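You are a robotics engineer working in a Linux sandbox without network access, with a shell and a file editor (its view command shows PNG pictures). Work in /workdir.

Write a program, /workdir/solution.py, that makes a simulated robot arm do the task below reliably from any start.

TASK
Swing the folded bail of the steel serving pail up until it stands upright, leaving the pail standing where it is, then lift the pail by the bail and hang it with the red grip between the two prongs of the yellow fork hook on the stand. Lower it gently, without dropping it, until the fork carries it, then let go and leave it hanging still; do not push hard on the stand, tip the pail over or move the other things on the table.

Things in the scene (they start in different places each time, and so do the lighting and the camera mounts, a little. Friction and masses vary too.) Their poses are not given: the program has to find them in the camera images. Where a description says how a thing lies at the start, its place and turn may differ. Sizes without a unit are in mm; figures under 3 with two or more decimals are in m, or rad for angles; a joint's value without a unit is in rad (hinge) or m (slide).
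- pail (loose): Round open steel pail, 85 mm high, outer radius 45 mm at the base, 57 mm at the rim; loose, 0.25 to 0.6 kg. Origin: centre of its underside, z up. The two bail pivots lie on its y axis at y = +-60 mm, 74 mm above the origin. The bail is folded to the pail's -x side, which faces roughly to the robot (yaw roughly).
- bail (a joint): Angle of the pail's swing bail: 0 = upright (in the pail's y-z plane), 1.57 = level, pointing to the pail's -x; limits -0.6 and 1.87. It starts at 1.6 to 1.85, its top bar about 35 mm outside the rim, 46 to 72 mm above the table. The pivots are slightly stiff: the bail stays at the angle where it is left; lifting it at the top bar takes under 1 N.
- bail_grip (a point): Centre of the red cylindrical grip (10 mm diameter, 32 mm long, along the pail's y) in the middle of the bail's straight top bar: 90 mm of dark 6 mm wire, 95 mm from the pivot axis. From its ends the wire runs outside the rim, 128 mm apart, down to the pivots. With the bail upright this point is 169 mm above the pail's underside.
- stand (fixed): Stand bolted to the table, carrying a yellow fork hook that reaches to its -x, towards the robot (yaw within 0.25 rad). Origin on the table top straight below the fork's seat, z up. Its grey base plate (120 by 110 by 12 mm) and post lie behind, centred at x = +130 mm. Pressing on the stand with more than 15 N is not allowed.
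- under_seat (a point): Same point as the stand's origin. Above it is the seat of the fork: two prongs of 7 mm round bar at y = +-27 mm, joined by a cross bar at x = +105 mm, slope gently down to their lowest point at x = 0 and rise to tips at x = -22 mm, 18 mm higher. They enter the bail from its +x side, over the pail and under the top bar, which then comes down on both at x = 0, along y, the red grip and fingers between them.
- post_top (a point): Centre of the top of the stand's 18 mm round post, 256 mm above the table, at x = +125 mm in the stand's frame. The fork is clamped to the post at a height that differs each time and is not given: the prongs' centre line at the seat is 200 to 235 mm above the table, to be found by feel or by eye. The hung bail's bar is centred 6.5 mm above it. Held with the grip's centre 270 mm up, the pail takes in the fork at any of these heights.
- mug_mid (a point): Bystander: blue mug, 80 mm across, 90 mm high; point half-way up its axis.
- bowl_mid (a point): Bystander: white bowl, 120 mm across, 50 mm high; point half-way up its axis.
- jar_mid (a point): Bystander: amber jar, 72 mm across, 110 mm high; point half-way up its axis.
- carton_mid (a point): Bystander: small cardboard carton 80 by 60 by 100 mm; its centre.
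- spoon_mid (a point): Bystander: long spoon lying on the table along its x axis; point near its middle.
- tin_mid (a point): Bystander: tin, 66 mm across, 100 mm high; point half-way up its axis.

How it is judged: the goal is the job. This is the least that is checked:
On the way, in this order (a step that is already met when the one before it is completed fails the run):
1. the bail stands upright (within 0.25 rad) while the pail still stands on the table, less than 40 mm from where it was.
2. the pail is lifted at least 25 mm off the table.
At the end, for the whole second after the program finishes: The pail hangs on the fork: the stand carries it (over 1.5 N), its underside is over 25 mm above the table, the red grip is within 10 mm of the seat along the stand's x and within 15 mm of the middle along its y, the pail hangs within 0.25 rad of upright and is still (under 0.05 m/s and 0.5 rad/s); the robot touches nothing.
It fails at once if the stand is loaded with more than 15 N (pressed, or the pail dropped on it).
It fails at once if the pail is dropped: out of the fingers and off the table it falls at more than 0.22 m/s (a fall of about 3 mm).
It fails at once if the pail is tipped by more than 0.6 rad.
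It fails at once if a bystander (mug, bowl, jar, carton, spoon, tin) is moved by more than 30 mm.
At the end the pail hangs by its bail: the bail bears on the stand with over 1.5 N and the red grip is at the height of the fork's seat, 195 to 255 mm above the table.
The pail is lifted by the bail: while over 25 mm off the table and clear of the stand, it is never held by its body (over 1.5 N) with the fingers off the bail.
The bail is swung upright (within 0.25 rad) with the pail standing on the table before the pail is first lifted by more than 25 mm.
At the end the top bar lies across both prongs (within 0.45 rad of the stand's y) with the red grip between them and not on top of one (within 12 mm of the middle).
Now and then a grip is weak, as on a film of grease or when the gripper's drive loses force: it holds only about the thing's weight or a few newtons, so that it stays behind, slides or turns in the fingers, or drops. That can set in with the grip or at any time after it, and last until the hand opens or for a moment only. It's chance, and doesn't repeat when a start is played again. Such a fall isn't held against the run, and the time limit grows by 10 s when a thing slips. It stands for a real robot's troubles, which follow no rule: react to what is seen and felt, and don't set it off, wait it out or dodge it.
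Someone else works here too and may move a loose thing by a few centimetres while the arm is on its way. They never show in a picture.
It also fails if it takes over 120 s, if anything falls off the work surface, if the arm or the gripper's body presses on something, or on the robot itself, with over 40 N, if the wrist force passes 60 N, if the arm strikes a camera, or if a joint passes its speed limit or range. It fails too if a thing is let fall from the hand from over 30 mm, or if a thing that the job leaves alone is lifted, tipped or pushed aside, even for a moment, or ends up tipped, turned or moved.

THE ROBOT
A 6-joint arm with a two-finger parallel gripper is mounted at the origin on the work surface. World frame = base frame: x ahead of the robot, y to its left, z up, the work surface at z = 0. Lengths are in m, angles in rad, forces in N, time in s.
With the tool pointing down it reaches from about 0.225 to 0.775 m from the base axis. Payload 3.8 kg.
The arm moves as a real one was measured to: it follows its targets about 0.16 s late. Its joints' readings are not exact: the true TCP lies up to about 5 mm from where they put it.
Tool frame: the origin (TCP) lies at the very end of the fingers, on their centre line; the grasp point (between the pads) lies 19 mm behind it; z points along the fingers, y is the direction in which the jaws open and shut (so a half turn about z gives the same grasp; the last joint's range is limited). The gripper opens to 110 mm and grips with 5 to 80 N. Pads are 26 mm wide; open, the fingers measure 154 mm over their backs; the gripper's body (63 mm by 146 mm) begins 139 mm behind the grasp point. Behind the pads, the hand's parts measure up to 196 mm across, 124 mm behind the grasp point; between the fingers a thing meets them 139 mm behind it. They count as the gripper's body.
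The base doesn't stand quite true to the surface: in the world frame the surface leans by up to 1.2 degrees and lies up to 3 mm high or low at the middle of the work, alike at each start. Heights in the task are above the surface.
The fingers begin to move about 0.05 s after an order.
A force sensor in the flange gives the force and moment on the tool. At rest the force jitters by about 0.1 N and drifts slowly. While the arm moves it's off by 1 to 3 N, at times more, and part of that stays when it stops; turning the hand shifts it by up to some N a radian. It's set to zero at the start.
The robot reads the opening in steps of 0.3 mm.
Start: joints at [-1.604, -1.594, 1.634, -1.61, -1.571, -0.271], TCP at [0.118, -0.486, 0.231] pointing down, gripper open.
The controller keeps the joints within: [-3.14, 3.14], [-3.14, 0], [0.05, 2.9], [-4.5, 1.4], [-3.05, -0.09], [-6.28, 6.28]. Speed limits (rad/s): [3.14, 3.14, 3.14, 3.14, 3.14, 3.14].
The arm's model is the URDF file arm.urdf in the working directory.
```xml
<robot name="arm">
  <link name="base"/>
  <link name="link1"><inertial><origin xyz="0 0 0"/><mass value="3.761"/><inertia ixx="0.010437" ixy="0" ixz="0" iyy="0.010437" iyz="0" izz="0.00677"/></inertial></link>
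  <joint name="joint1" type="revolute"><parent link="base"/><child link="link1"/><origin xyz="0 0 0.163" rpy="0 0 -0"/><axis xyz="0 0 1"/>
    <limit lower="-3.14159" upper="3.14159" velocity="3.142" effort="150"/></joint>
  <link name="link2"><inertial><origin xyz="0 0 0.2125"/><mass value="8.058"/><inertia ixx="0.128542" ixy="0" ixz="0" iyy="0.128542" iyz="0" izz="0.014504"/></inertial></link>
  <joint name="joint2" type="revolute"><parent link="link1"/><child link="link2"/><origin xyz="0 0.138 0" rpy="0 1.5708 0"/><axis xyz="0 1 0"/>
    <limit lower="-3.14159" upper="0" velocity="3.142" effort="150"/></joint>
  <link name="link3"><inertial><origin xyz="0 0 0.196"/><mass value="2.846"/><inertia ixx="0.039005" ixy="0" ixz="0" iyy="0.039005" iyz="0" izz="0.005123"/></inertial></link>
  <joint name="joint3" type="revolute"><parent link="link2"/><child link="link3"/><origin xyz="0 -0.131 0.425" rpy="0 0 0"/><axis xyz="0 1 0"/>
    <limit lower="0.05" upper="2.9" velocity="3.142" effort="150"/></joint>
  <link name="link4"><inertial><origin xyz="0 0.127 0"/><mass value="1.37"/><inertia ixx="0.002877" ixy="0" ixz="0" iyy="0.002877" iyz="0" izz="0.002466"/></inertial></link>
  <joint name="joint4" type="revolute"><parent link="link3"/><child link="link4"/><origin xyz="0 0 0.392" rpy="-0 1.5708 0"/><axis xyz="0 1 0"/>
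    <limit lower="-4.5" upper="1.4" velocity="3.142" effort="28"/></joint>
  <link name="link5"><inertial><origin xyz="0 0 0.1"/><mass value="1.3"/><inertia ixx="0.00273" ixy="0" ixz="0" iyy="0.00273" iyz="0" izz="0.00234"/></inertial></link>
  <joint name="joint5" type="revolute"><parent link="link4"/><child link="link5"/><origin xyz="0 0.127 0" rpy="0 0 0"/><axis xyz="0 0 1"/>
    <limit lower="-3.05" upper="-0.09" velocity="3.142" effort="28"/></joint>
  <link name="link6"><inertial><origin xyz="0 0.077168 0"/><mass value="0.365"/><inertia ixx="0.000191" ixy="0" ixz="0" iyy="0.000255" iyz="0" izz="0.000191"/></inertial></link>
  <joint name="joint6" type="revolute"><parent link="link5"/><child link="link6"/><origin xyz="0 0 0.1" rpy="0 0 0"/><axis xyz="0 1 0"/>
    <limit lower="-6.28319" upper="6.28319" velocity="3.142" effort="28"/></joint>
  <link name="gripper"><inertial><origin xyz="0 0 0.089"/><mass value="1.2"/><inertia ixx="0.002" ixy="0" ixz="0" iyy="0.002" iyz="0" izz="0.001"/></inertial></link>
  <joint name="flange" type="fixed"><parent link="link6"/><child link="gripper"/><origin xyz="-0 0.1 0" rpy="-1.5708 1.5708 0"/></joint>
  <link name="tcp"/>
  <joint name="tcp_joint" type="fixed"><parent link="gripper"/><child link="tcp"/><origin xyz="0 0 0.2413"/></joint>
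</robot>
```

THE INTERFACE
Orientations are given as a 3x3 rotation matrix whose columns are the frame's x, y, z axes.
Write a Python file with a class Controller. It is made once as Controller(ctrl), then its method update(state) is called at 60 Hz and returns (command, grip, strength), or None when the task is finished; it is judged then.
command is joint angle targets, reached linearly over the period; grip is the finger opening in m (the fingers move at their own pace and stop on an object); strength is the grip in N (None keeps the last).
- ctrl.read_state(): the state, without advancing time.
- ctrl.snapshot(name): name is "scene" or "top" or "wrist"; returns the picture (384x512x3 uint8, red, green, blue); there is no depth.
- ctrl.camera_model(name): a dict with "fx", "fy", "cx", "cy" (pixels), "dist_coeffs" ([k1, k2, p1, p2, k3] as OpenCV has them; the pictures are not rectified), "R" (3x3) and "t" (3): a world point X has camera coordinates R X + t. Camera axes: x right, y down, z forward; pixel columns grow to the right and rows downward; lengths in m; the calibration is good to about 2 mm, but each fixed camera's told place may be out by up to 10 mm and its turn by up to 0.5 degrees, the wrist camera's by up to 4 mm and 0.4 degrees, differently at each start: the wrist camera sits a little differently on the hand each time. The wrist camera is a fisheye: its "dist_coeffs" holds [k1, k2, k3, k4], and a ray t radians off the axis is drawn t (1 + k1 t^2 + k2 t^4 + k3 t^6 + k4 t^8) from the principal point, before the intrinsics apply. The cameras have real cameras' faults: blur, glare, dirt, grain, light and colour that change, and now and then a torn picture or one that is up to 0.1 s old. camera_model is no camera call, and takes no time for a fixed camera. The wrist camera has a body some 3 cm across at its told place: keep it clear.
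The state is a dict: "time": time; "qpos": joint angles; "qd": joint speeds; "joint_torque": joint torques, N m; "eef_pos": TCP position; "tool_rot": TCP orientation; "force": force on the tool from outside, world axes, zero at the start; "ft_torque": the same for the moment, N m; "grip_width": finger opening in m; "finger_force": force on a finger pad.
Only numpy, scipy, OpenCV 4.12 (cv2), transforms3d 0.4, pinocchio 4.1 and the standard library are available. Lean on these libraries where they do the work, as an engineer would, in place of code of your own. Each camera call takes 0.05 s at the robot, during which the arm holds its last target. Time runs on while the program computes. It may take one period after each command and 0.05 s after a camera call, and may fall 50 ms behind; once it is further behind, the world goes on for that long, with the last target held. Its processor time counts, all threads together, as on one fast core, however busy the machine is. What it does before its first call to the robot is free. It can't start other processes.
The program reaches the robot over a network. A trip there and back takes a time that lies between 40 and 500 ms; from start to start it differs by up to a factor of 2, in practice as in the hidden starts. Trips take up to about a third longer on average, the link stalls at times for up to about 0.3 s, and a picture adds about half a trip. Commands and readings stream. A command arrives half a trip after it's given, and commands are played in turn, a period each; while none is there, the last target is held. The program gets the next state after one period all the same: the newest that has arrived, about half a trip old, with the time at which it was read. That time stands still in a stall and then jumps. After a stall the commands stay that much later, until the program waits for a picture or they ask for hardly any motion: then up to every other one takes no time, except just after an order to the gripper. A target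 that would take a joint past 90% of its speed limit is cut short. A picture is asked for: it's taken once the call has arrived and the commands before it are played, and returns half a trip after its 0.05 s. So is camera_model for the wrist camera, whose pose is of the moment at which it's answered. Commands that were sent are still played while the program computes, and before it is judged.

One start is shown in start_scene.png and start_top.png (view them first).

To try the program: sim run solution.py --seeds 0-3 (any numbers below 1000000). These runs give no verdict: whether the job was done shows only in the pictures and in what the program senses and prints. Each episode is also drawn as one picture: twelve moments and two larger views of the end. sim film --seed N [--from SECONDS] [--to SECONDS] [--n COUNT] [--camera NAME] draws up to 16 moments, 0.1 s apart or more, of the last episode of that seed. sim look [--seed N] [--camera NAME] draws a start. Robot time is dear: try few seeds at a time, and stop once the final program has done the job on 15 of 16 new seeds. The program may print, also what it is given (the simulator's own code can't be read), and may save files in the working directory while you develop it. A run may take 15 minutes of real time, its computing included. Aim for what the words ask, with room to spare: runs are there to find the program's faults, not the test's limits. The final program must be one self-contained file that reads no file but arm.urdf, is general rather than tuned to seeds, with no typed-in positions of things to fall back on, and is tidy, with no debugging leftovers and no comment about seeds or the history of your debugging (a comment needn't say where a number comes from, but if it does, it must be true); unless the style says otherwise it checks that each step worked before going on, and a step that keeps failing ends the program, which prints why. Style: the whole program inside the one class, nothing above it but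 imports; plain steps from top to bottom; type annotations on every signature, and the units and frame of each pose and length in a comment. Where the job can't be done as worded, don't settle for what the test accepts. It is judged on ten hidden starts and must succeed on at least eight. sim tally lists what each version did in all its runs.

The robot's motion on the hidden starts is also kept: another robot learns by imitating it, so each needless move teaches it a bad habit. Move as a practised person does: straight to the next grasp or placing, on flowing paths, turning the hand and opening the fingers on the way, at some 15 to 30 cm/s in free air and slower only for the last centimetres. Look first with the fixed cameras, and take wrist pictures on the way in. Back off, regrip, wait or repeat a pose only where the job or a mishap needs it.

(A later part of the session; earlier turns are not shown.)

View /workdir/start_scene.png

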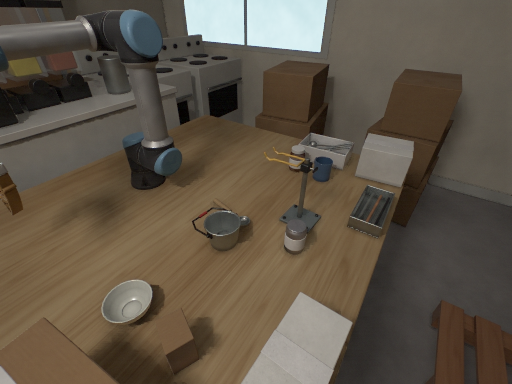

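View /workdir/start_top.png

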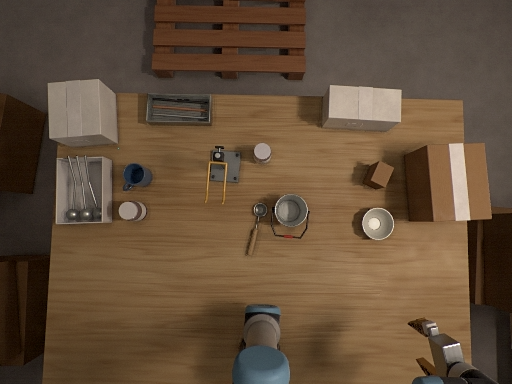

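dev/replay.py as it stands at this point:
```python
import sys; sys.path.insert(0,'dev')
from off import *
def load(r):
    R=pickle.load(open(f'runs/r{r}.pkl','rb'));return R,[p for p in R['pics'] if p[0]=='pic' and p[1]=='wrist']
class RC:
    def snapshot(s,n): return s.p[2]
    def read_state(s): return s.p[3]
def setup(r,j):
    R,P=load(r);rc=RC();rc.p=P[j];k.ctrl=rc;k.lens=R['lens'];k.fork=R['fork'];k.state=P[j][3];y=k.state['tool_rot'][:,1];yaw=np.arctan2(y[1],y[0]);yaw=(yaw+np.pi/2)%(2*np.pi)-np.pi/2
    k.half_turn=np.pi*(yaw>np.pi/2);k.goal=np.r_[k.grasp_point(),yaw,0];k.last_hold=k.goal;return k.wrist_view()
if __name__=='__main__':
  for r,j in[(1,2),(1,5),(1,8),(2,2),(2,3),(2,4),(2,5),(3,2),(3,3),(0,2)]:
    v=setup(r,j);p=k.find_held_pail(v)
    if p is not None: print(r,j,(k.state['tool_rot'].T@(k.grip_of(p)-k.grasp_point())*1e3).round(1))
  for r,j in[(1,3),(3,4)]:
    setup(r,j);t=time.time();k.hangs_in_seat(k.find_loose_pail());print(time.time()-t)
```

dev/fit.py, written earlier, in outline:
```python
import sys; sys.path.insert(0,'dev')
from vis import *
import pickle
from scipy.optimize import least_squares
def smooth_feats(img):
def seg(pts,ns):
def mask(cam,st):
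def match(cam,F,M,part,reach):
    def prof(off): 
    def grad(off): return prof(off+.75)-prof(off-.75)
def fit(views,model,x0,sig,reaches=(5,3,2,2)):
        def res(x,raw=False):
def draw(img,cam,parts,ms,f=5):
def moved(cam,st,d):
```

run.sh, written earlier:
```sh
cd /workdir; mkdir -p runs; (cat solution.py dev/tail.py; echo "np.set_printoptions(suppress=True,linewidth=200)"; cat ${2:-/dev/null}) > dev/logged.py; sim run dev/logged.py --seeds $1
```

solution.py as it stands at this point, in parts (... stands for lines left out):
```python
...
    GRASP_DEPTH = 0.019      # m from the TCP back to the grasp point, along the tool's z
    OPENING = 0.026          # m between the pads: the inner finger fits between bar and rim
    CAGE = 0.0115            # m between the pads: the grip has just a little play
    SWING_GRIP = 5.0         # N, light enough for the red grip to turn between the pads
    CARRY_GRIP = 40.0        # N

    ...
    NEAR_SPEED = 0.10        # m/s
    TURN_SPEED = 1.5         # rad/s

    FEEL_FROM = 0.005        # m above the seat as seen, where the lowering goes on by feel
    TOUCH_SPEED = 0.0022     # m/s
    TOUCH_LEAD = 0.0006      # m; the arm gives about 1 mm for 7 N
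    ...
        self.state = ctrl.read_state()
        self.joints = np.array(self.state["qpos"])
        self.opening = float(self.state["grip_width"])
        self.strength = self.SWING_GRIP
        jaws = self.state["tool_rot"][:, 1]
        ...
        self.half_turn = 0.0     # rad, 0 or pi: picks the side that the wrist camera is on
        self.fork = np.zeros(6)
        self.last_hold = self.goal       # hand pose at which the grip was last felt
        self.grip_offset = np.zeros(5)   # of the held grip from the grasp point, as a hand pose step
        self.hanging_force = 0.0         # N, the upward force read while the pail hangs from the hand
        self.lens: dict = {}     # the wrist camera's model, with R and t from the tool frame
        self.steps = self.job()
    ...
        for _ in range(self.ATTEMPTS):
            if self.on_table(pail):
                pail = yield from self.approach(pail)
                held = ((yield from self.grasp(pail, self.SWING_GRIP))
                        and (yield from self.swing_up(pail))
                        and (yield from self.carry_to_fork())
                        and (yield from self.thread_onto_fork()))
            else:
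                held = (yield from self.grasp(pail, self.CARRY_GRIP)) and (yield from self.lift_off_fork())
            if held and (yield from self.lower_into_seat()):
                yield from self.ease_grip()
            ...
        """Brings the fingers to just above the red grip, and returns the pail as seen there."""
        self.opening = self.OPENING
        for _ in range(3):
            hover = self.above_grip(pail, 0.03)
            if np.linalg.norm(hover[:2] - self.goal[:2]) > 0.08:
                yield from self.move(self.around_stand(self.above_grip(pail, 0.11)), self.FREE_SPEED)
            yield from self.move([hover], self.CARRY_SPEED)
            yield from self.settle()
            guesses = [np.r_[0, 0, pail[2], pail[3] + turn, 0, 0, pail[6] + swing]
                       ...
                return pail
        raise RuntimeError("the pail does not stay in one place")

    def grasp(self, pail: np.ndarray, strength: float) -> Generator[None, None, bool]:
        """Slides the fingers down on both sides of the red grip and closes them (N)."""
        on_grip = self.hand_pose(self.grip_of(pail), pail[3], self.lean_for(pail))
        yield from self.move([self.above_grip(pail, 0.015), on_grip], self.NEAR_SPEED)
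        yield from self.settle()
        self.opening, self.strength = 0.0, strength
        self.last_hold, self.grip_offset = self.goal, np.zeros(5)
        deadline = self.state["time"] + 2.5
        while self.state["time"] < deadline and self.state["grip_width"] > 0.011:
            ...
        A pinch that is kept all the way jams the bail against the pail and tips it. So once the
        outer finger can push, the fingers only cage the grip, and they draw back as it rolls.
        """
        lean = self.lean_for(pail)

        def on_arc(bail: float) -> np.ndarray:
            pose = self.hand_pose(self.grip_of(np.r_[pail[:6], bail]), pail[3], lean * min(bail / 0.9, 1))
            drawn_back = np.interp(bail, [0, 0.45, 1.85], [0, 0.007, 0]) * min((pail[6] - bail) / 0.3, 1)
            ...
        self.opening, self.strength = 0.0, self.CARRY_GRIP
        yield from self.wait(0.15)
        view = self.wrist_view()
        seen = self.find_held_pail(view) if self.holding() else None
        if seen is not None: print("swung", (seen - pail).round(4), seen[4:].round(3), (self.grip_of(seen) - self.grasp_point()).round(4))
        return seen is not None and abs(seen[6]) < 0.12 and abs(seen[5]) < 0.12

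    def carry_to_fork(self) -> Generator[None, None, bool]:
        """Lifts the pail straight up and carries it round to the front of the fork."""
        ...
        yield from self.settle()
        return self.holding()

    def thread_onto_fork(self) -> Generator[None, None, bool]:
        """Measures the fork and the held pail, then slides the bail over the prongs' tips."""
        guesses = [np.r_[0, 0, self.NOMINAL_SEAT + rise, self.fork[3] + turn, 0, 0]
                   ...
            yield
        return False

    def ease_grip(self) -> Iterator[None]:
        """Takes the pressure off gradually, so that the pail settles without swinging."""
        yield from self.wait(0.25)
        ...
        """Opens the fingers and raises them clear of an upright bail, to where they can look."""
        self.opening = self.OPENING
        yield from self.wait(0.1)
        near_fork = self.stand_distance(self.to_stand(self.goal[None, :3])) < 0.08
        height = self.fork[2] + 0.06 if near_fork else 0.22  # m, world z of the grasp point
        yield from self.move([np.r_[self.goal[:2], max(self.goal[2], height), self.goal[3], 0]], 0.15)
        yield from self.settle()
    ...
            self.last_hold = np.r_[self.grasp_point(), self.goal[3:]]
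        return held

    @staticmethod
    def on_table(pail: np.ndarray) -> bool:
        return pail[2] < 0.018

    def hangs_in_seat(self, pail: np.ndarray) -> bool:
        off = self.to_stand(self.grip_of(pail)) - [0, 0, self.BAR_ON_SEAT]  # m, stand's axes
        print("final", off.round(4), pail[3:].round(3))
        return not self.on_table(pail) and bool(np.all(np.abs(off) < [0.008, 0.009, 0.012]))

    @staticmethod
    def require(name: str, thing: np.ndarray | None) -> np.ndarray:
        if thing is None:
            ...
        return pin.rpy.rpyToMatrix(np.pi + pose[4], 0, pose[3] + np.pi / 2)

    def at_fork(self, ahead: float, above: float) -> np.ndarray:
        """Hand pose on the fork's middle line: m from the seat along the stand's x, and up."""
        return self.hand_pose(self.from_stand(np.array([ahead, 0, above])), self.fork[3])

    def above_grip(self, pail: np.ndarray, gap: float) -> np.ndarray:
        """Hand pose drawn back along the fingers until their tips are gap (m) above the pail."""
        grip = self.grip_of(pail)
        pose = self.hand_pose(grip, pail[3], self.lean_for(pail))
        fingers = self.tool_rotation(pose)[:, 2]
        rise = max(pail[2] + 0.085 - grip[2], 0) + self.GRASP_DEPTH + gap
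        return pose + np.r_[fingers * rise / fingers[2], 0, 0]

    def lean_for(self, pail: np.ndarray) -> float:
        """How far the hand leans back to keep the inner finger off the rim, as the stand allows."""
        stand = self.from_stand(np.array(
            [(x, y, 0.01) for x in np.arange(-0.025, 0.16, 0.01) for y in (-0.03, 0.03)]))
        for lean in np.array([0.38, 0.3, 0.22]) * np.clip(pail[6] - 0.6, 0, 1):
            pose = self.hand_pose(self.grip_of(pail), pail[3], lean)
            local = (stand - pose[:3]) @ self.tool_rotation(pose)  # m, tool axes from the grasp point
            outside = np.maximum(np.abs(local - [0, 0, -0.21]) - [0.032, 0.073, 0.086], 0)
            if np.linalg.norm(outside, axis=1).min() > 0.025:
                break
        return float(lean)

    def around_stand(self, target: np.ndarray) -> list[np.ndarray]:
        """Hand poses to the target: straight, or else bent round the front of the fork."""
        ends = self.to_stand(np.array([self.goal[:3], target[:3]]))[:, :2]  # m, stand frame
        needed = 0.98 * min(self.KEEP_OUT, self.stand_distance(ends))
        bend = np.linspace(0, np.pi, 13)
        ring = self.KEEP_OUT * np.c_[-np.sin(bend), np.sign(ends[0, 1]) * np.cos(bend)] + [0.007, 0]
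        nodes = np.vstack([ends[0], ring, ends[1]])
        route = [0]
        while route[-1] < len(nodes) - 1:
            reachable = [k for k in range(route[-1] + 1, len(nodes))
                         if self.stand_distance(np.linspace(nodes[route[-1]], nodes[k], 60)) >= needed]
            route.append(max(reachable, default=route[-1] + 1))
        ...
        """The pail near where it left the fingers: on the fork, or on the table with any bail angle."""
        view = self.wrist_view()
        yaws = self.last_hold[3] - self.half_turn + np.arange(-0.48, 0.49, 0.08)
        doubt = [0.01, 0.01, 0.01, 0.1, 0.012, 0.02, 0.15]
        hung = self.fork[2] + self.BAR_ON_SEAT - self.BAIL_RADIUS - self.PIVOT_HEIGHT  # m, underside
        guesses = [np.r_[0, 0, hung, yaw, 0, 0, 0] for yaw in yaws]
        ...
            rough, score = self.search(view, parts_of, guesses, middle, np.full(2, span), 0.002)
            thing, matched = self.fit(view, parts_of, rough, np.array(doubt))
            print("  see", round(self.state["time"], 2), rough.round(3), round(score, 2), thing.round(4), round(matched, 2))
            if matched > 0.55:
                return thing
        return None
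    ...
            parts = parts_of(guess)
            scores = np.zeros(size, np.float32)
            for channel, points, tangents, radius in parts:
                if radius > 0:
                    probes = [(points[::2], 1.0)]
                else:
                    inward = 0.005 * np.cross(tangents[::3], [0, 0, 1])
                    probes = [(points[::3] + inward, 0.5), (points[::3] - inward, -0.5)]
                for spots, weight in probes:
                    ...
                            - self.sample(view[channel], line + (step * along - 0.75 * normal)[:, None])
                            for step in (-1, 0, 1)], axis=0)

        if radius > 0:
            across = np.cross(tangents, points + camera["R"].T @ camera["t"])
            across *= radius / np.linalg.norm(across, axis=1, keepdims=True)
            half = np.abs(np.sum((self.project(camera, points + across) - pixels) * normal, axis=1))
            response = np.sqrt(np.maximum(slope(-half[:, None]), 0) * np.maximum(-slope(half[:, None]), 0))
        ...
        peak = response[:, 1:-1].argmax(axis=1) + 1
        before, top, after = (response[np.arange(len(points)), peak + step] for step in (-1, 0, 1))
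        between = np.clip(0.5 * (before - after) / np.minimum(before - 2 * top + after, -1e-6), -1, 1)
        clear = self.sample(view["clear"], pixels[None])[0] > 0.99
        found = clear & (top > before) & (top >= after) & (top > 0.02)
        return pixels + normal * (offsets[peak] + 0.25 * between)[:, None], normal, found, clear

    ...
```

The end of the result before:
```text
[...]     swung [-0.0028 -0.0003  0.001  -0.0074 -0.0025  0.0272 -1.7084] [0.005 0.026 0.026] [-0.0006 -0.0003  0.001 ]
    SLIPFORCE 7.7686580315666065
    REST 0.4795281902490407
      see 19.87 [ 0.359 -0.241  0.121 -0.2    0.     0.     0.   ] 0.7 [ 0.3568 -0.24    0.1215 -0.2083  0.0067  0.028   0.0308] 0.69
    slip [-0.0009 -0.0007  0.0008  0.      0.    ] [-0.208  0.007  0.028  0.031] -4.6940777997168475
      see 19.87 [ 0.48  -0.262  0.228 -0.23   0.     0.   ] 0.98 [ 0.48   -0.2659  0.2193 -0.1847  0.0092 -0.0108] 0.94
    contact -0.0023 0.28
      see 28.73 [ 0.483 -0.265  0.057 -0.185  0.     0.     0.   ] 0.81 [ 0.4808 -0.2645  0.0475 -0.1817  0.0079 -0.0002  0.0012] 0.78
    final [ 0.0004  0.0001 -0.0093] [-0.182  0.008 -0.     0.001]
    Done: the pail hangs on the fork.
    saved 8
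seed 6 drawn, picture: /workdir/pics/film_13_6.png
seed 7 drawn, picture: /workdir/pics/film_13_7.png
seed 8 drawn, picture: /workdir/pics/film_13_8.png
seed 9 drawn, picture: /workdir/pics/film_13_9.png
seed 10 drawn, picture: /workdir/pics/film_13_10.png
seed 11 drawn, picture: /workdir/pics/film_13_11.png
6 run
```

```bash
cd /workdir; cat > dev/show.py <<'E'
import sys; sys.path.insert(0,'dev')
from replay import *
from fit import draw
I=[]
for a in sys.argv[1:]:
    r,j,kind=a.split(',');v=setup(int(r),int(j))
    p=k.find_held_pail(v) if kind=='h' else k.find_loose_pail()
    if kind!='h': k.hangs_in_seat(p)
    parts=k.pail_parts(p);ms=[k.match(v,q,2) for q in parts]
    I.append(draw(k.ctrl.p[2],v['camera'],parts,[(m[0],m[1],m[2]) for m in ms],5))
while len(I)%3: I.append(I[0]*0)
cv2.imwrite('dev/m.png',np.vstack([np.hstack(I[i:i+3]) for i in range(0,len(I),3)]))
E
python3 dev/show.py 7,4,l 9,4,l 8,4,l 4,4,l 4,3,h 8,3,h; python3 -c "
import pickle,numpy as np
for r,t,p,g in((7,4.8,[.592,.155,0],[.498,.142,.06]),(6,3.5,[.697,-.203,0],[.603,-.212,.06])):
  L=pickle.load(open(f'runs/r{r}.pkl','rb'))['log'];A=np.array([l[:-1] for l in L])
  i=np.searchsorted(A[:,0],t-.9);print(A[i:i+70:6,:7].round(3))
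"
```

View /workdir/dev/m.png

```text
  see 25.26 [ 0.646 -0.125  0.049 -0.057  0.     0.     0.   ] 0.83 [ 0.6468 -0.1247  0.0364 -0.0527  0.0095 -0.0012  0.0182] 0.73
final [-0.0007 -0.0004 -0.013 ] [-0.053  0.009 -0.001  0.018]
  see 25.82 [ 0.524 -0.264  0.072  0.173  0.     0.     0.   ] 0.86 [ 0.5237 -0.263   0.0544  0.1684  0.0209 -0.0014 -0.012 ] 0.87
final [ 0.0003 -0.0024 -0.0174] [ 0.168  0.021 -0.001 -0.012]
  see 28.73 [ 0.483 -0.265  0.057 -0.185  0.     0.     0.   ] 0.81 [ 0.4807 -0.2645  0.0472 -0.182   0.0088  0.0008  0.0024] 0.78
final [ 0.0004  0.0001 -0.0096] [-0.182  0.009  0.001  0.002]
  see 23.73 [0.578 0.125 0.052 0.174 0.    0.    0.   ] 0.87 [ 0.577   0.1255  0.0494  0.1618  0.0064 -0.003  -0.0149] 0.68
final [-0.003  -0.0005 -0.0023] [ 0.162  0.006 -0.003 -0.015]
  see 16.32 [ 0.468  0.099  0.121  0.16   0.     0.    -0.06 ] 0.64 [ 0.4613  0.0993  0.1235  0.1492 -0.0032  0.0125 -0.0467] 0.6
  see 19.87 [ 0.359 -0.241  0.121 -0.2    0.     0.     0.   ] 0.69 [ 0.3569 -0.2409  0.1207 -0.2089 -0.0032  0.0253  0.0289] 0.69
[[ 3.9    0.361 -0.017  0.223  0.438  0.126  0.203]
 [ 4.     0.374  0.008  0.221  0.446  0.13   0.186]
 [ 4.075  0.383  0.026  0.22   0.453  0.131  0.168]
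 [ 4.217  0.402  0.062  0.218  0.46   0.132  0.15 ]
 [ 4.308  0.413  0.084  0.216  0.465  0.133  0.139]
 [ 4.417  0.426  0.107  0.212  0.467  0.133  0.134]
 [ 4.475  0.432  0.116  0.207  0.467  0.133  0.134]
 [ 4.617  0.445  0.127  0.188  0.467  0.133  0.134]
 [ 5.3    0.467  0.133  0.134  0.467  0.133  0.134]
 [ 5.4    0.467  0.133  0.134  0.467  0.133  0.134]
 [ 5.5    0.467  0.133  0.134  0.469  0.136  0.132]
 [ 5.608  0.467  0.133  0.134  0.473  0.142  0.128]]
[[ 2.625  0.403 -0.303  0.226  0.489 -0.247  0.219]
 [ 2.717  0.425 -0.289  0.224  0.513 -0.232  0.217]
 [ 2.833  0.451 -0.272  0.222  0.534 -0.218  0.213]
 [ 2.883  0.461 -0.265  0.221  0.55  -0.21   0.203]
 [ 3.025  0.493 -0.245  0.219  0.559 -0.208  0.186]
 [ 3.108  0.512 -0.233  0.217  0.566 -0.208  0.168]
 [ 3.217  0.533 -0.22   0.211  0.573 -0.207  0.15 ]
 [ 3.333  0.549 -0.212  0.198  0.578 -0.207  0.139]
 [ 3.425  0.559 -0.209  0.184  0.58  -0.207  0.134]
 [ 3.525  0.567 -0.208  0.166  0.58  -0.207  0.134]
 [ 3.608  0.572 -0.207  0.153  0.58  -0.207  0.134]
 [ 4.     0.58  -0.207  0.134  0.58  -0.207  0.134]]
```

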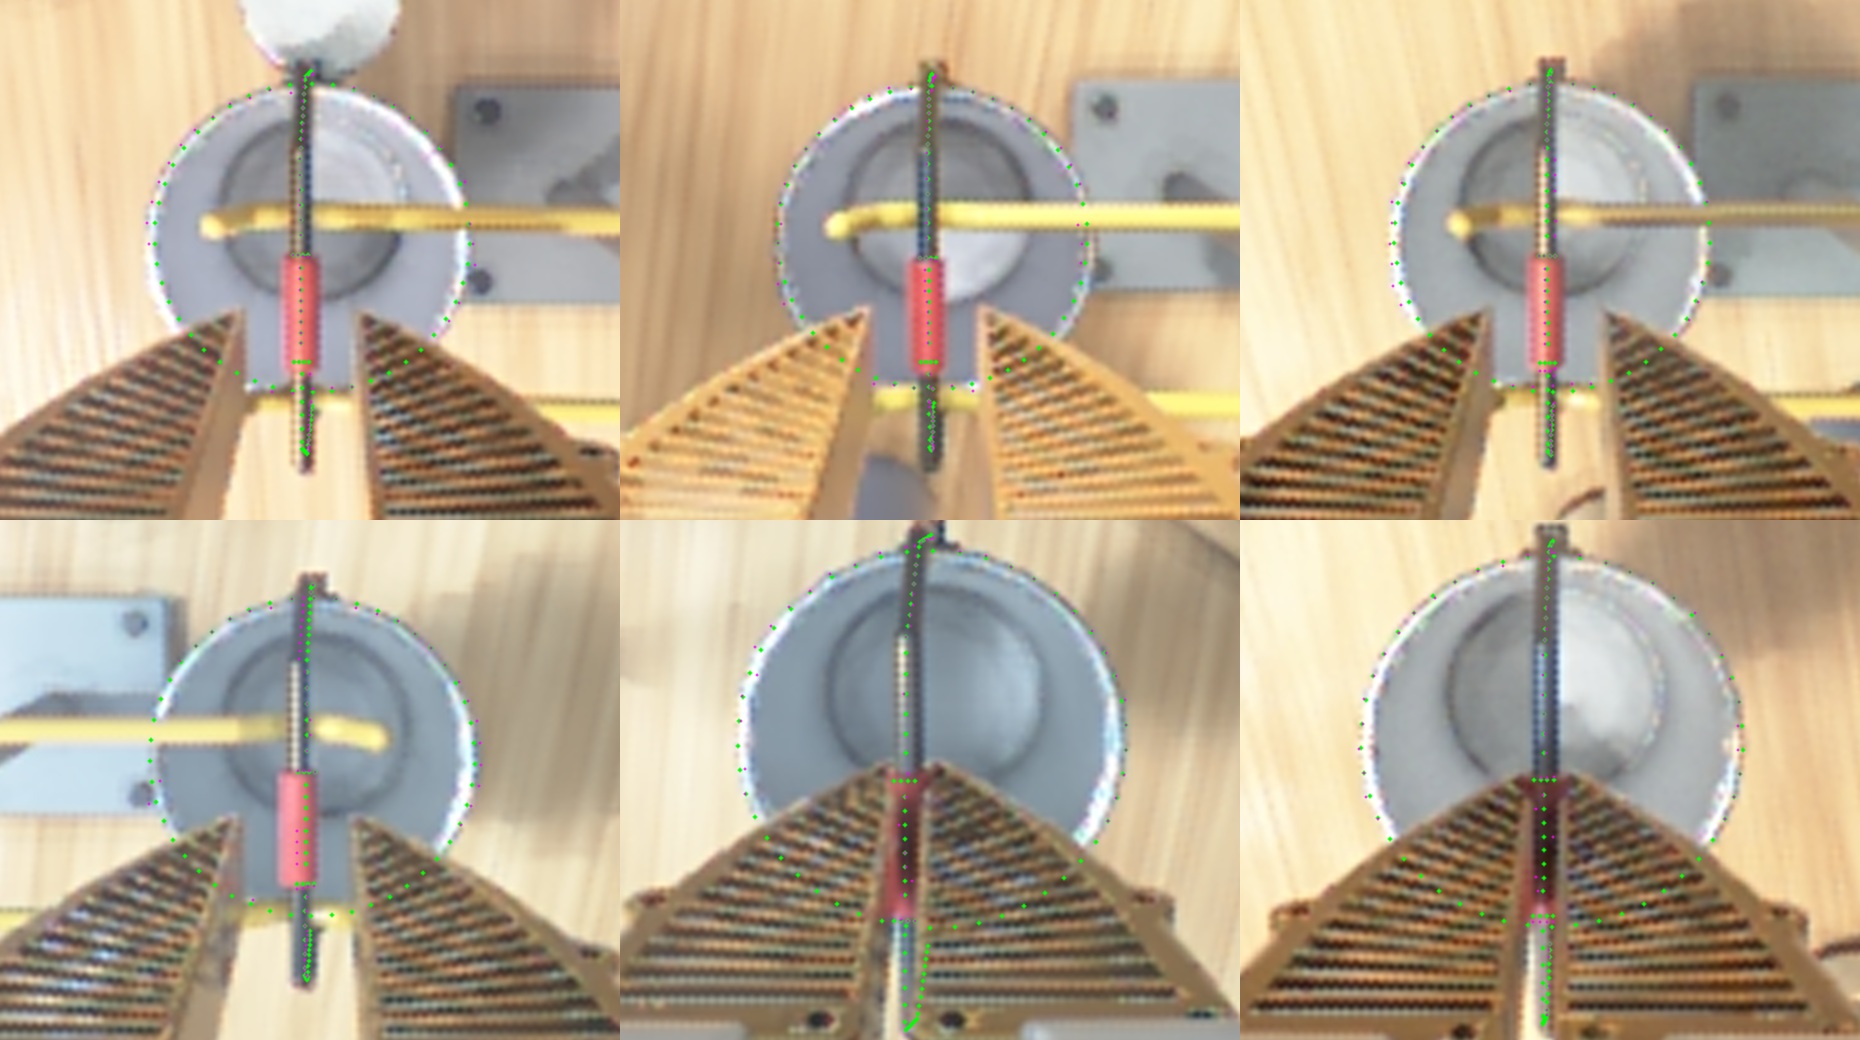

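```bash
cd /workdir; python3 - <<'E'
s=open('solution.py').read()
def rep(a,b):
    global s
    assert a in s,a
    s=s.replace(a,b)
rep('''            hover = self.above_grip(pail, 0.03)
            if np.linalg.norm(hover[:2] - self.goal[:2]) > 0.08:
                yield from self.move(self.around_stand(self.above_grip(pail, 0.11)), self.FREE_SPEED)
''','''            high, hover = self.above_grip(pail, 0.11), self.above_grip(pail, 0.02)
            if self.stand_gap(self.on_grip(pail)) < 0.006:
                raise RuntimeError("the hand cannot reach the red grip without striking the fork")
            if self.over_fork():
                high[2] = max(high[2], self.goal[2])
            if self.over_fork() or np.linalg.norm(hover[:2] - self.goal[:2]) > 0.08:
                yield from self.move(self.around_stand(high), self.FREE_SPEED)
''')
rep('''    def grasp(self, pail: np.ndarray, strength: float) -> Generator[None, None, bool]:
        """Slides the fingers down on both sides of the red grip and closes them (N)."""
        on_grip = self.hand_pose(self.grip_of(pail), pail[3], self.lean_for(pail))
        yield from self.move([self.above_grip(pail, 0.015), on_grip], self.NEAR_SPEED)
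        yield from self.settle()
        self.opening, self.strength = 0.0, strength
''','''    def grasp(self, pail: np.ndarray) -> Generator[None, None, bool]:
        """Slides the fingers down on both sides of the red grip and closes them lightly."""
        if self.stand_gap(self.on_grip(pail)) < 0.006:
            raise RuntimeError("the hand cannot reach the red grip without striking the fork")
        yield from self.move([self.above_grip(pail, 0.012), self.on_grip(pail)], self.NEAR_SPEED)
        yield from self.settle()
        self.opening, self.strength = 0.0, self.LIGHT_GRIP
''')
rep('''            if self.stand_gap(self.on_grip(pail)) < 0.006:
                raise RuntimeError("the hand cannot reach the red grip without striking the fork")
            if self.over''','''            if self.over''')
rep('''        if self.stand_gap(self.on_grip(pail)) < 0.006:
            raise RuntimeError("the hand cannot reach the red grip without striking the fork")
        yield from self.move([self.above''','''        yield from self.move([self.above''')
rep('self.grasp(pail, self.SWING_GRIP)','self.grasp(pail)');rep('self.grasp(pail, self.CARRY_GRIP)','self.grasp(pail)')
s=s.replace('SWING_GRIP','LIGHT_GRIP')
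rep("self.thread_onto_fork()))","self.thread_onto_fork(pail)))")
rep("        lean = self.lean_for(pail)\n\n        def on_arc","        lean = self.lean_for(pail)\n\n        def on_arc")
rep('''        seen = self.find_held_pail(view) if self.holding() else None
''','''        self.free_force = self.state["force"][2]
        seen = self.find_held_pail(view) if self.holding() else None
''')
a=s.index('    def thread_onto_fork(');b=s.index('    def ease_grip(')
s=s[:a]+'''    def thread_onto_fork(self, stood: np.ndarray) -> Generator[None, None, bool]:
        """Measures the held pail and the fork, then slides the bail over the prongs' tips.

        A pail that has turned or slid too far in the fingers is put back where it stood.
        """
        view = self.wrist_view()
        self.hanging_force = self.state["force"][2]
        if not self.holding():
            return False
        pail = self.find_held_pail(view)
        if pail is None or abs(pail[5]) > 0.15 or abs(pail[6] - pail[5]) > 0.15:
            yield from self.put_back(stood)
            return False
        offset = self.to_stand(self.grip_of(pail)) - self.to_stand(self.grasp_point())  # m, stand's axes
        self.grip_offset = np.array([0, np.clip(offset[1], -0.005, 0.005), offset[2]])
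        print("slip", offset.round(4), pail[3:].round(3), "W", round(self.free_force - self.hanging_force, 1))
        guesses = [np.r_[0, 0, self.NOMINAL_SEAT + rise, self.fork[3] + turn, 0, 0]
                   for rise in (-0.02, -0.01, 0, 0.01, 0.02) for turn in np.arange(-0.09, 0.1, 0.03)]
        self.fork = self.require("fork", self.locate(
            view, self.fork_parts, guesses, self.fork[:2], 0.04, [0.01, 0.01, 0.015, 0.05, 0.012, 0.012]))
        way = [self.at_fork(ahead, self.entry_height()) for ahead in (-0.095, 0)]
        return (yield from self.move(way, 0.15, self.holding))

    def put_back(self, stood: np.ndarray) -> Iterator[None]:
        """Stands the pail where it was taken from; a light grip yields when it meets the table."""
        down = self.hand_pose(self.grip_of(np.r_[stood[:6], 0]), stood[3])
        over = np.r_[down[:2], self.goal[2], down[3:]]
        if (yield from self.move([*self.around_stand(over), down + [0, 0, 0.03, 0, 0]],
                                 self.CARRY_SPEED, self.holding)):
            self.strength = self.just_enough_grip()
            yield from self.move([down - [0, 0, 0.003, 0, 0]], 0.04, self.holding)
            yield from self.settle()

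    def lift_off_fork(self) -> Generator[None, None, bool]:
        """Raises a pail that swings or hangs beside the seat, and brings it over the seat."""
        self.strength = self.CARRY_GRIP
        over_seat = self.at_fork(0, 0.035)
        if not (yield from self.move([np.r_[self.goal[:2], over_seat[2], self.goal[3:]], over_seat],
                                     0.05, self.holding)):
            return False
        yield from self.settle(0.7)
        self.hanging_force = self.state["force"][2]
        return self.holding()

    def lower_into_seat(self) -> Generator[None, None, bool]:
        """Lowers the bar into the seat, the last millimetres by feel, until the fork carries it.

        Two things bound the load on the stand, however late the readings come: the grip is light
        enough to yield, and the target stays within TOUCH_LEAD of the reported height.
        """
        seated, near = self.at_fork(0, self.BAR_ON_SEAT), self.at_fork(0, self.BAR_ON_SEAT + self.FEEL_FROM)
        if not (yield from self.move([0.4 * self.goal + 0.6 * near], self.NEAR_SPEED, self.holding)):
            return False
        self.strength = self.just_enough_grip()
        if not (yield from self.move([near], self.NEAR_SPEED, self.holding)):
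            return False
        yield from self.settle(0.0)
        start = self.state["time"]
        reliefs = []  # N by which the hand carries less than before, since the arm slowed down
        while self.holding():
            height, spent = self.grasp_point()[2], self.state["time"] - start
            if height < seated[2] - 0.014 or spent > 15:
                raise RuntimeError("the fork's seat is not felt where it was seen")
            if height < near[2] + 0.001 or spent > 1.5:
                reliefs.append(self.state["force"][2] - self.hanging_force)
            sensor_shift = 1.5 if height > seated[2] - 0.004 else 0.0  # N put down to the sensor, at most
            if len(reliefs) > 10 and np.mean(reliefs[-4:]) > min(np.median(reliefs), sensor_shift) + 1.8:
                print("contact", round(height - seated[2], 4), round(np.median(reliefs), 2))
                self.hold_height(height)  # the arm's sag under the pail now passes the rest to the fork
                return True
            self.hold_height(np.clip(height - self.TOUCH_LEAD,
                                     self.goal[2] - self.TOUCH_SPEED * self.PERIOD, self.goal[2]))
            yield
        return False

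'''+s[b:]
rep('''        near_fork = self.stand_distance(self.to_stand(self.goal[None, :3])) < 0.08
        height = self.fork[2] + 0.06 if near_fork else''','''        height = self.fork[2] + 0.06 if self.over_fork() else''')
rep('''    @staticmethod
    def on_table(''','''    def just_enough_grip(self) -> float:
        """A grip (N) whose friction holds about one and a half times the pail's weight."""
        return float(np.clip(self.free_force - self.hanging_force, self.LIGHT_GRIP, 6.5))

    def over_fork(self) -> bool:
        return self.stand_distance(self.to_stand(self.goal[None, :3])) < 0.08

    @staticmethod
    def on_table(''')
rep('''        return not self.on_table(pail) and bool(np.all(np.abs(off) < [0.008, 0.009, 0.012]))''','''        return not self.on_table(pail) and abs(off[0]) < 0.008 and abs(off[1]) < 0.01''')
rep("doubt = [0.01, 0.01, 0.01, 0.1, 0.012, 0.02, 0.15]","doubt = [0.01, 0.01, 0.0005, 0.1, 0.012, 0.02, 0.15]")
rep('''        """Hand pose on the fork's middle line: m from the seat along the stand's x, and up."""
        return self.hand_pose(self.from_stand(np.array([ahead, 0, above])), self.fork[3])
''','''        """Hand pose that has the held grip midway over the fork: m from the seat along its x, and up."""
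        return self.hand_pose(self.from_stand(np.array([ahead, 0, above]) - self.grip_offset), self.fork[3])

    def on_grip(self, pail: np.ndarray) -> np.ndarray:
        """Hand pose for taking the red grip."""
        return self.hand_pose(self.grip_of(pail), pail[3], self.lean_for(pail))
''')
rep('''        grip = self.grip_of(pail)
        pose = self.hand_pose(grip, pail[3], self.lean_for(pail))
''','''        pose = self.on_grip(pail)
''');rep("0.085 - grip[2]","0.085 - pose[2]")
a=s.index('    def lean_for(');b=s.index('    def around_stand(')
s=s[:a]+'''    def lean_for(self, pail: np.ndarray) -> float:
        """How far the hand leans back to keep the inner finger off the rim, as the stand allows."""
        leans = np.array([0.38, 0.3, 0.22]) * np.clip(pail[6] - 0.6, 0, 1)
        gaps = [self.stand_gap(self.hand_pose(self.grip_of(pail), pail[3], lean)) for lean in leans]
        if max(gaps) < 0.005:
            raise RuntimeError("the hand cannot reach the red grip without striking the fork")
        return float(leans[np.argmax(np.minimum(gaps, 0.025))])

    def stand_gap(self, pose: np.ndarray) -> float:
        """Least distance (m) from the hand at a pose to the centre lines of the prongs."""
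        prongs = self.from_stand(np.array(
            [(x, y, 0.01) for x in np.arange(-0.022, 0.16, 0.005) for y in (-0.027, 0.027)]))
        local = (prongs - pose[:3]) @ self.tool_rotation(pose)
        boxes = np.array([  # m, tool axes from the grasp point: centre, then half sizes
            [(0, 0, -0.015), (0.013, 0.044, 0.034)],       # fingers
            [(0, 0, -0.094), (0.016, 0.062, 0.045)],       # finger mounts
            [(0, 0, -0.22), (0.032, 0.073, 0.081)],        # gripper's body
            [(-0.074, 0, -0.203), (0.02, 0.02, 0.02)]])    # wrist camera
        outside = np.maximum(np.abs(local[:, None] - boxes[:, 0]) - boxes[:, 1], 0)
        return float(np.linalg.norm(outside, axis=2).min())

'''+s[b:]
s=s.replace('self.goal, np.zeros(5)','self.goal, np.zeros(3)')
rep('''np.zeros(5)   # of the held grip from the grasp point, as a hand pose step
''','''np.zeros(3)   # m, stand's axes: from the grasp point to the held grip
        self.free_force = 0.0            # N, the upward force read while the table carries the pail
''')
rep('FEEL_FROM = 0.005','FEEL_FROM = 0.003')
rep('''        if radius > 0:
            across = np.cross(tangents, points + camera["R"].T @ camera["t"])
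            across *= radius / np.linalg.norm(across, axis=1, keepdims=True)
''','''        clear = self.sample(view["clear"], pixels[None])[0] > 0.99
        if radius > 0:
            rays = points + camera["R"].T @ camera["t"]
            across = np.cross(tangents, rays / np.linalg.norm(rays, axis=1, keepdims=True))
            clear &= np.linalg.norm(across, axis=1) > 0.3  # not seen end on
            across *= radius / np.linalg.norm(across, axis=1, keepdims=True)
''')
rep('''        clear = self.sample(view["clear"], pixels[None])[0] > 0.99
        found''','''        found''')
rep('matched > 0.55','matched > 0.5')
open('solution.py','w').write(s)
E
python3 - <<'E'
import sys; sys.path.insert(0,'/workdir/dev'); import os; os.chdir('/workdir')
from replay import *
for r in range(4,10):
  for j in (2,3):
    v=setup(r,j);p=k.find_held_pail(v);print(r,j,(k.state['tool_rot'].T@(k.grip_of(p)-k.grasp_point())*1e3).round(1))
  setup(r,4);k.hangs_in_seat(k.find_loose_pail())
k.find_held_pail(setup(0,2))
E
cat > dev/exp3.py <<'E'
_L=Controller
class Controller(_L):
    plan=None;n=0
    def update(s,st):
        r=super().update(st)
        if s.plan is None:
            y=s.fork[1];PL={0.149:('carry_to_fork',0.0)}
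            s.plan=eval(open('/workdir/dev/plan.txt').read());s.plan=s.plan[min(s.plan,key=lambda v:abs(v-y))];print('PLAN',s.plan)
        if r is not None and (s.n or s.log[-1][-1].startswith(s.plan[0])):
            s.n+=1
            if 0<s.n-s.plan[1]*60<=22: return r[0],.0105,5
        return r
    def find_loose_pail(s):
        p=super().find_loose_pail()
        if not s.on_table(p):
            for i in range(5):
                v=s.wrist_view();q,m=s.fit(v,s.pail_parts,p,np.array([.01,.01,.0005,.01,.01,.05,.1]));print('   still?',round(s.state['time'],2),(s.to_stand(q[:3]+.085*s.turn_of(q)[:,2])*1e3).round(1),round(m,2))
        return p
E
echo "{-0.09:('carry_to_fork',0.1),0.117:('carry_to_fork',1.4),0.237:('thread_onto_fork',0.5),-0.267:('lower_into_seat',0.6)}" > dev/plan.txt; bash dev/run.sh 6,7,9,10 dev/exp3.py
```

```text
  see 9.29 [ 0.605 -0.065 -0.    -0.042  0.     0.    -0.06 ] 0.69 [ 0.5998 -0.0654  0.0043 -0.0492  0.0018 -0.0138 -0.0738] 0.72
4 2 [ 0.9  1.8 -4.7]
  see 16.32 [ 0.468  0.099  0.121  0.16   0.     0.    -0.06 ] 0.64 [ 0.4613  0.099   0.1249  0.1508  0.0003  0.0166 -0.0381] 0.67
4 3 [ 1.2  1.5 -4. ]
  see 23.73 [0.578 0.125 0.052 0.174 0.    0.    0.   ] 0.87 [ 0.5764  0.1256  0.0519  0.1604  0.0094  0.0004 -0.0413] 0.7
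final [-0.0005 -0.0008  0.0001] [ 0.16   0.009  0.    -0.041]
  see 9.43 [ 0.51   0.109 -0.007 -0.074  0.     0.     0.   ] 0.7 [ 0.5074  0.1105  0.0052 -0.08   -0.0073  0.0232  0.0169] 0.86
5 2 [-0.5  0.3 -2.2]
  see 16.41 [ 0.477 -0.08   0.121 -0.08   0.     0.     0.   ] 0.6 [ 0.4751 -0.0805  0.121  -0.0883  0.0028  0.018   0.0137] 0.79
5 3 [ 0.6  0.3 -0.5]
  see 24.07 [ 0.595 -0.088  0.044 -0.079  0.     0.     0.   ] 0.78 [ 0.5943 -0.0878  0.0435 -0.0819  0.0016 -0.0068 -0.0079] 0.76
final [-0.0007  0.001  -0.0001] [-0.082  0.002 -0.007 -0.008]
  see 8.62 [ 0.676 -0.206  0.002  0.103  0.     0.     0.   ] 0.73 [ 0.6739 -0.2077  0.0032  0.1043  0.0038  0.0186  0.0085] 0.75
6 2 [ 0.1 -0.2 -0.8]
  see 16.82 [0.467 0.214 0.121 0.2   0.    0.    0.   ] 0.72 [ 0.4663  0.2154  0.1214  0.2008  0.0073 -0.0039 -0.0142] 0.88
6 3 [ 0.4  0.1 -0.7]
  see 24.58 [0.563 0.237 0.06  0.224 0.    0.    0.   ] 0.85 [ 0.5632  0.2377  0.06    0.2261  0.0054 -0.0014  0.0004] 0.83
final [-0.0005 -0.0007  0.    ] [ 0.226  0.005 -0.001  0.   ]
  see 10.06 [0.596 0.171 0.001 0.138 0.    0.    0.   ] 0.62 [ 0.5939  0.1684  0.0043  0.1453 -0.0015  0.0235  0.0136] 0.76
7 2 [-0.6 -0.1 -2.8]
  see 17.5 [ 0.531 -0.127  0.111 -0.08   0.     0.     0.   ] 0.49 [ 0.5286 -0.1231  0.1212 -0.0757 -0.0045  0.0199  0.0083] 0.81
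7 3 [-0.2  0.  -0.6]
  see 25.26 [ 0.646 -0.125  0.049 -0.057  0.     0.     0.   ] 0.83 [ 0.6453 -0.1252  0.0494 -0.0519 -0.0011  0.0104  0.0194] 0.75
final [-0.0004  0.0008  0.0001] [-0.052 -0.001  0.01   0.019]
  see 10.88 [ 0.576  0.285  0.001 -0.164  0.     0.     0.   ] 0.83 [ 0.5728  0.2859  0.0013 -0.1678 -0.0018  0.0271  0.0229] 0.86
8 2 [-0.5  0.4 -0.6]
  see 19.87 [ 0.359 -0.241  0.121 -0.2    0.     0.     0.   ] 0.69 [ 0.3566 -0.241   0.1211 -0.2079 -0.0056  0.0283  0.0307] 0.72
8 3 [-0.2  0.7 -0.5]
  see 28.73 [ 0.483 -0.265  0.057 -0.185  0.     0.     0.   ] 0.81 [ 0.4804 -0.2661  0.0569 -0.1835 -0.0115  0.0027  0.0068] 0.79
final [0.0002 0.0018 0.0001] [-0.184 -0.012  0.003  0.007]
  see 9.88 [ 0.565  0.157 -0.001 -0.279  0.     0.     0.   ] 0.74 [ 0.565   0.1545  0.0015 -0.2865 -0.0034 -0.0182 -0.0202] 0.76
9 2 [-0.1  0.7 -2.7]
  see 18.1 [ 0.412 -0.285  0.121  0.16   0.     0.     0.   ] 0.69 [ 0.4127 -0.2857  0.1232  0.168  -0.0061 -0.0179 -0.0343] 0.89
9 3 [-0.3 -0.4 -2.5]
  see 25.82 [ 0.524 -0.264  0.072  0.173  0.     0.     0.   ] 0.86 [ 0.5253 -0.2647  0.0716  0.164  -0.0073 -0.0049 -0.0064] 0.85
final [ 0.0005  0.0004 -0.0001] [ 0.164 -0.007 -0.005 -0.006]
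  see 10.44 [ 0.619  0.237 -0.012 -0.373  0.     0.     0.   ] 0.55 [ 0.6179  0.2394  0.0039 -0.3716 -0.0094 -0.0042 -0.0264] 0.4
  see 10.44 [ 0.619  0.237 -0.012 -0.373  0.     0.     0.   ] 0.55 [ 0.6179  0.2394  0.0039 -0.3716 -0.0094 -0.0042 -0.0264] 0.4
  see 10.44 [ 0.619  0.237 -0.012 -0.373  0.     0.     0.   ] 0.55 [ 0.6179  0.2394  0.0039 -0.3716 -0.0094 -0.0042 -0.0264] 0.4
seed 6: ran (22.05 s, 0.61 s of it while the program computed)
  peaks (forces smoothed over 0.04 s; joint_speed as a share of its limit): {'wrist_N': 6.55, 'joint_speed': 0.33}
  printed:
    survey [ 0.505  0.102  0.    -0.14   0.     0.     1.72 ] 0.7349365949630737 [ 0.592 -0.09   0.218 -0.08   0.     0.   ] 0.8791010975837708
    mount [0.0014 0.0008 0.0041 0.0014 0.0008 0.0024] 1.0
    PLAN ('carry_to_fork', 0.1)
      see 4.86 [ 0.512  0.109  0.    -0.08   0.     0.     1.62 ] 0.76 [ 0.5095  0.111   0.0029 -0.0743  0.0014  0.002   1.6124] 0.98
      see 9.34 [ 0.51   0.111  0.003 -0.074  0.     0.     0.   ] 0.72 [ 0.508   0.1105  0.0056 -0.0813 -0.0065  0.0135  0.0089] 0.85
    swung [-0.0015 -0.0005  0.0028 -0.0071 -0.0079  0.0114 -1.6035] [-0.006  0.013  0.009] [-0.0003  0.0008  0.0028]
      see 11.97 [ 0.477 -0.077  0.111 -0.08   0.     0.     0.   ] 0.6 [ 0.4775 -0.0808  0.1047 -0.0907 -0.0073 -0.0061 -0.0064] 0.82
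    slip [-0.0002  0.0005 -0.0159] [-0.091 -0.007 -0.006 -0.006] W 5.4
      see 11.97 [ 0.594 -0.088  0.208 -0.08   0.     0.   ] 0.96 [ 0.5943 -0.0887  0.2061 -0.0788  0.005  -0.0184] 1.0
    contact 0.0002 0.5
      see 18.06 [ 0.594 -0.089  0.044 -0.079  0.     0.     0.   ] 0.79 [ 0.5932 -0.0878  0.0436 -0.0804  0.0081  0.0038  0.0004] 0.74
       still? 18.81 [ -0.3   0.  -77.7] 0.77
       still? 19.18 [ -0.3   0.  -77.7] 0.81
       still? 19.6 [ -0.4   0.1 -77.6] 0.79
       still? 20.07 [ -0.4   0.  -77.6] 0.79
       still? 20.65 [ -0.4   0.1 -77.6] 0.8
    final [-0.0005 -0.0006 -0.    ] [-0.08   0.008  0.004  0.   ]
    Done: the pail hangs on the fork.
    saved 12
seed 7: ran (16.04 s, 1.12 s of it while the program computed)
  peaks (forces smoothed over 0.04 s; joint_speed as a share of its limit): {'wrist_N': 4.9, 'joint_speed': 0.33}
  printed:
    survey [ 0.598 -0.072  0.    -0.07   0.     0.     1.72 ] 0.8315112590789795 [0.58  0.117 0.218 0.16  0.    0.   ] 0.9607557058334351
    mount [ 0.0019 -0.0006  0.0027  0.0027 -0.0016  0.0016] 1.0
    PLAN ('carry_to_fork', 1.4)
      see 4.58 [ 0.603 -0.067  0.    -0.07   0.     0.     1.82 ] 0.76 [ 0.5995 -0.0661  0.0002 -0.0533  0.0005  0.0184  1.7477] 0.72
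      see 9.24 [ 0.605 -0.064  0.    -0.053  0.     0.    -0.06 ] 0.67 [ 0.5986 -0.0654  0.0033 -0.0582  0.002  -0.0048 -0.0688] 0.71
    swung [-0.0008  0.0007  0.0031 -0.0049  0.0015 -0.0233 -1.8165] [ 0.002 -0.005 -0.069] [0.0018 0.0003 0.003 ]
      see 12.93 [ 0.597  0.04   0.     0.557  0.     0.    -0.3  ] 0.49 [ 0.5931  0.0471 -0.0001  0.4804  0.024   0.0069 -0.252 ] 0.21
      see 13.62 [ 0.609  0.058  0.    -0.243  0.     0.    -0.1  ] 0.47 [ 0.609   0.0618 -0.     -0.3864  0.0045  0.0018 -0.143 ] 0.26
      see 14.32 [ 0.613  0.054  0.     0.317  0.     0.    -0.   ] 0.47 [ 0.6129  0.0575  0.      0.2928  0.0145 -0.0004  0.0428] 0.26
    Stopped: the wrist camera does not show the pail
    saved 11
seed 9: ran (17.07 s, 0.54 s of it while the program computed)
  peaks (forces smoothed over 0.04 s; joint_speed as a share of its limit): {'wrist_N': 4.19, 'joint_speed': 0.26}; upsets: ['pail was moved 22 mm at 3.5 s']
  printed:
    survey [ 0.703 -0.198  0.     0.07   0.     0.     1.72 ] 0.6886391043663025 [0.58  0.237 0.218 0.2   0.    0.   ] 0.7944852113723755
    mount [ 0.0012  0.0016  0.0016  0.0004  0.0046 -0.0013] 1.0
    PLAN ('thread_onto_fork', 0.5)
      see 4.1 [ 0.676 -0.205  0.     0.13   0.     0.     1.82 ] 0.6 [ 0.6762 -0.2081  0.0029  0.0977  0.0009 -0.0016  1.7125] 0.96
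      see 8.75 [ 0.678 -0.208  0.003  0.098  0.     0.     0.   ] 0.7 [ 0.6739 -0.2073  0.0037  0.1048  0.0069  0.01   -0.0016] 0.71
    swung [-0.0023  0.0007  0.0008  0.0071  0.006   0.0116 -1.7141] [ 0.007  0.01  -0.002] [-0.0001 -0.0001  0.0008]
      see 12.75 [0.467 0.214 0.121 0.2   0.    0.    0.   ] 0.67 [ 0.4667  0.2152  0.1176  0.2085  0.001  -0.0067 -0.0142] 0.76
    slip [-0.      0.0013 -0.0032] [ 0.209  0.001 -0.007 -0.014] W 2.8
      see 12.75 [0.576 0.243 0.208 0.26  0.    0.   ] 0.98 [ 0.5637  0.2377  0.2222  0.2253  0.0067 -0.0021] 0.99
      see 15.38 [ 0.516  0.226  0.     0.145  0.     0.    -0.3  ] 0.56 [ 0.5145  0.2305  0.0002  0.2657 -0.0066  0.0043 -0.2705] 0.94
    final [-0.0236  0.0061 -0.063 ] [ 0.266 -0.007  0.004 -0.27 ]
    The pail is not in the fork's seat: taking it again.
    Stopped: the hand cannot reach the red grip without striking the fork
    saved 10
seed 10: ran (22.13 s, 0.75 s of it while the program computed)
  peaks (forces smoothed over 0.04 s; joint_speed as a share of its limit): {'wrist_N': 4.19, 'joint_speed': 0.34}
  printed:
    survey [ 0.565  0.153  0.    -0.28   0.     0.     1.72 ] 0.8040453791618347 [ 0.526 -0.267  0.218  0.16   0.     0.   ] 0.9473955631256104
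    mount [ 0.     -0.0033  0.0001  0.0006 -0.0011  0.0031] 0.99
    PLAN ('lower_into_seat', 0.6)
      see 5.13 [ 0.566  0.154  0.    -0.28   0.     0.     1.82 ] 0.84 [ 0.5652  0.1541 -0.0008 -0.2778 -0.0045 -0.0066  1.8053] 0.99
      see 9.86 [ 0.564  0.157 -0.001 -0.278  0.     0.     0.   ] 0.73 [ 0.5652  0.1546  0.0015 -0.2829 -0.0018 -0.0198 -0.0191] 0.79
    swung [-0.      0.0005  0.0023 -0.0051  0.0027 -0.0132 -1.8244] [-0.002 -0.02  -0.019] [-0.0005  0.0001  0.0023]
      see 14.07 [ 0.412 -0.285  0.121  0.16   0.     0.     0.   ] 0.69 [ 0.413  -0.2851  0.1233  0.1672 -0.0032 -0.0186 -0.0313] 0.87
    slip [0.0004 0.0003 0.0025] [ 0.167 -0.003 -0.019 -0.031] W 2.5
      see 14.07 [ 0.522 -0.265  0.238  0.19   0.     0.   ] 0.97 [ 0.5248 -0.265   0.2335  0.1744  0.0124 -0.016 ] 0.97
    contact 0.0032 4.14
      see 18.49 [ 0.523 -0.265  0.071  0.174  0.     0.     0.   ] 0.85 [ 0.524  -0.2655  0.0709  0.166   0.0018 -0.0006 -0.0085] 0.8
       still? 19.33 [ -1.   -0.5 -77.7] 0.81
       still? 19.62 [ -1.   -0.5 -77.7] 0.82
       still? 20.0 [ -1.1  -0.5 -77.7] 0.82
       still? 20.32 [ -1.   -0.5 -77.7] 0.82
       still? 20.72 [ -1.1  -0.6 -77.7] 0.81
    final [-0.0002 -0.0006 -0.0001] [ 0.166  0.002 -0.001 -0.009]
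    Done: the pail hangs on the fork.
    saved 13
seed 6 drawn, picture: /workdir/pics/film_17_6.png
seed 7 drawn, picture: /workdir/pics/film_17_7.png
seed 9 drawn, picture: /workdir/pics/film_17_9.png
seed 10 drawn, picture: /workdir/pics/film_17_10.png
4 run
```

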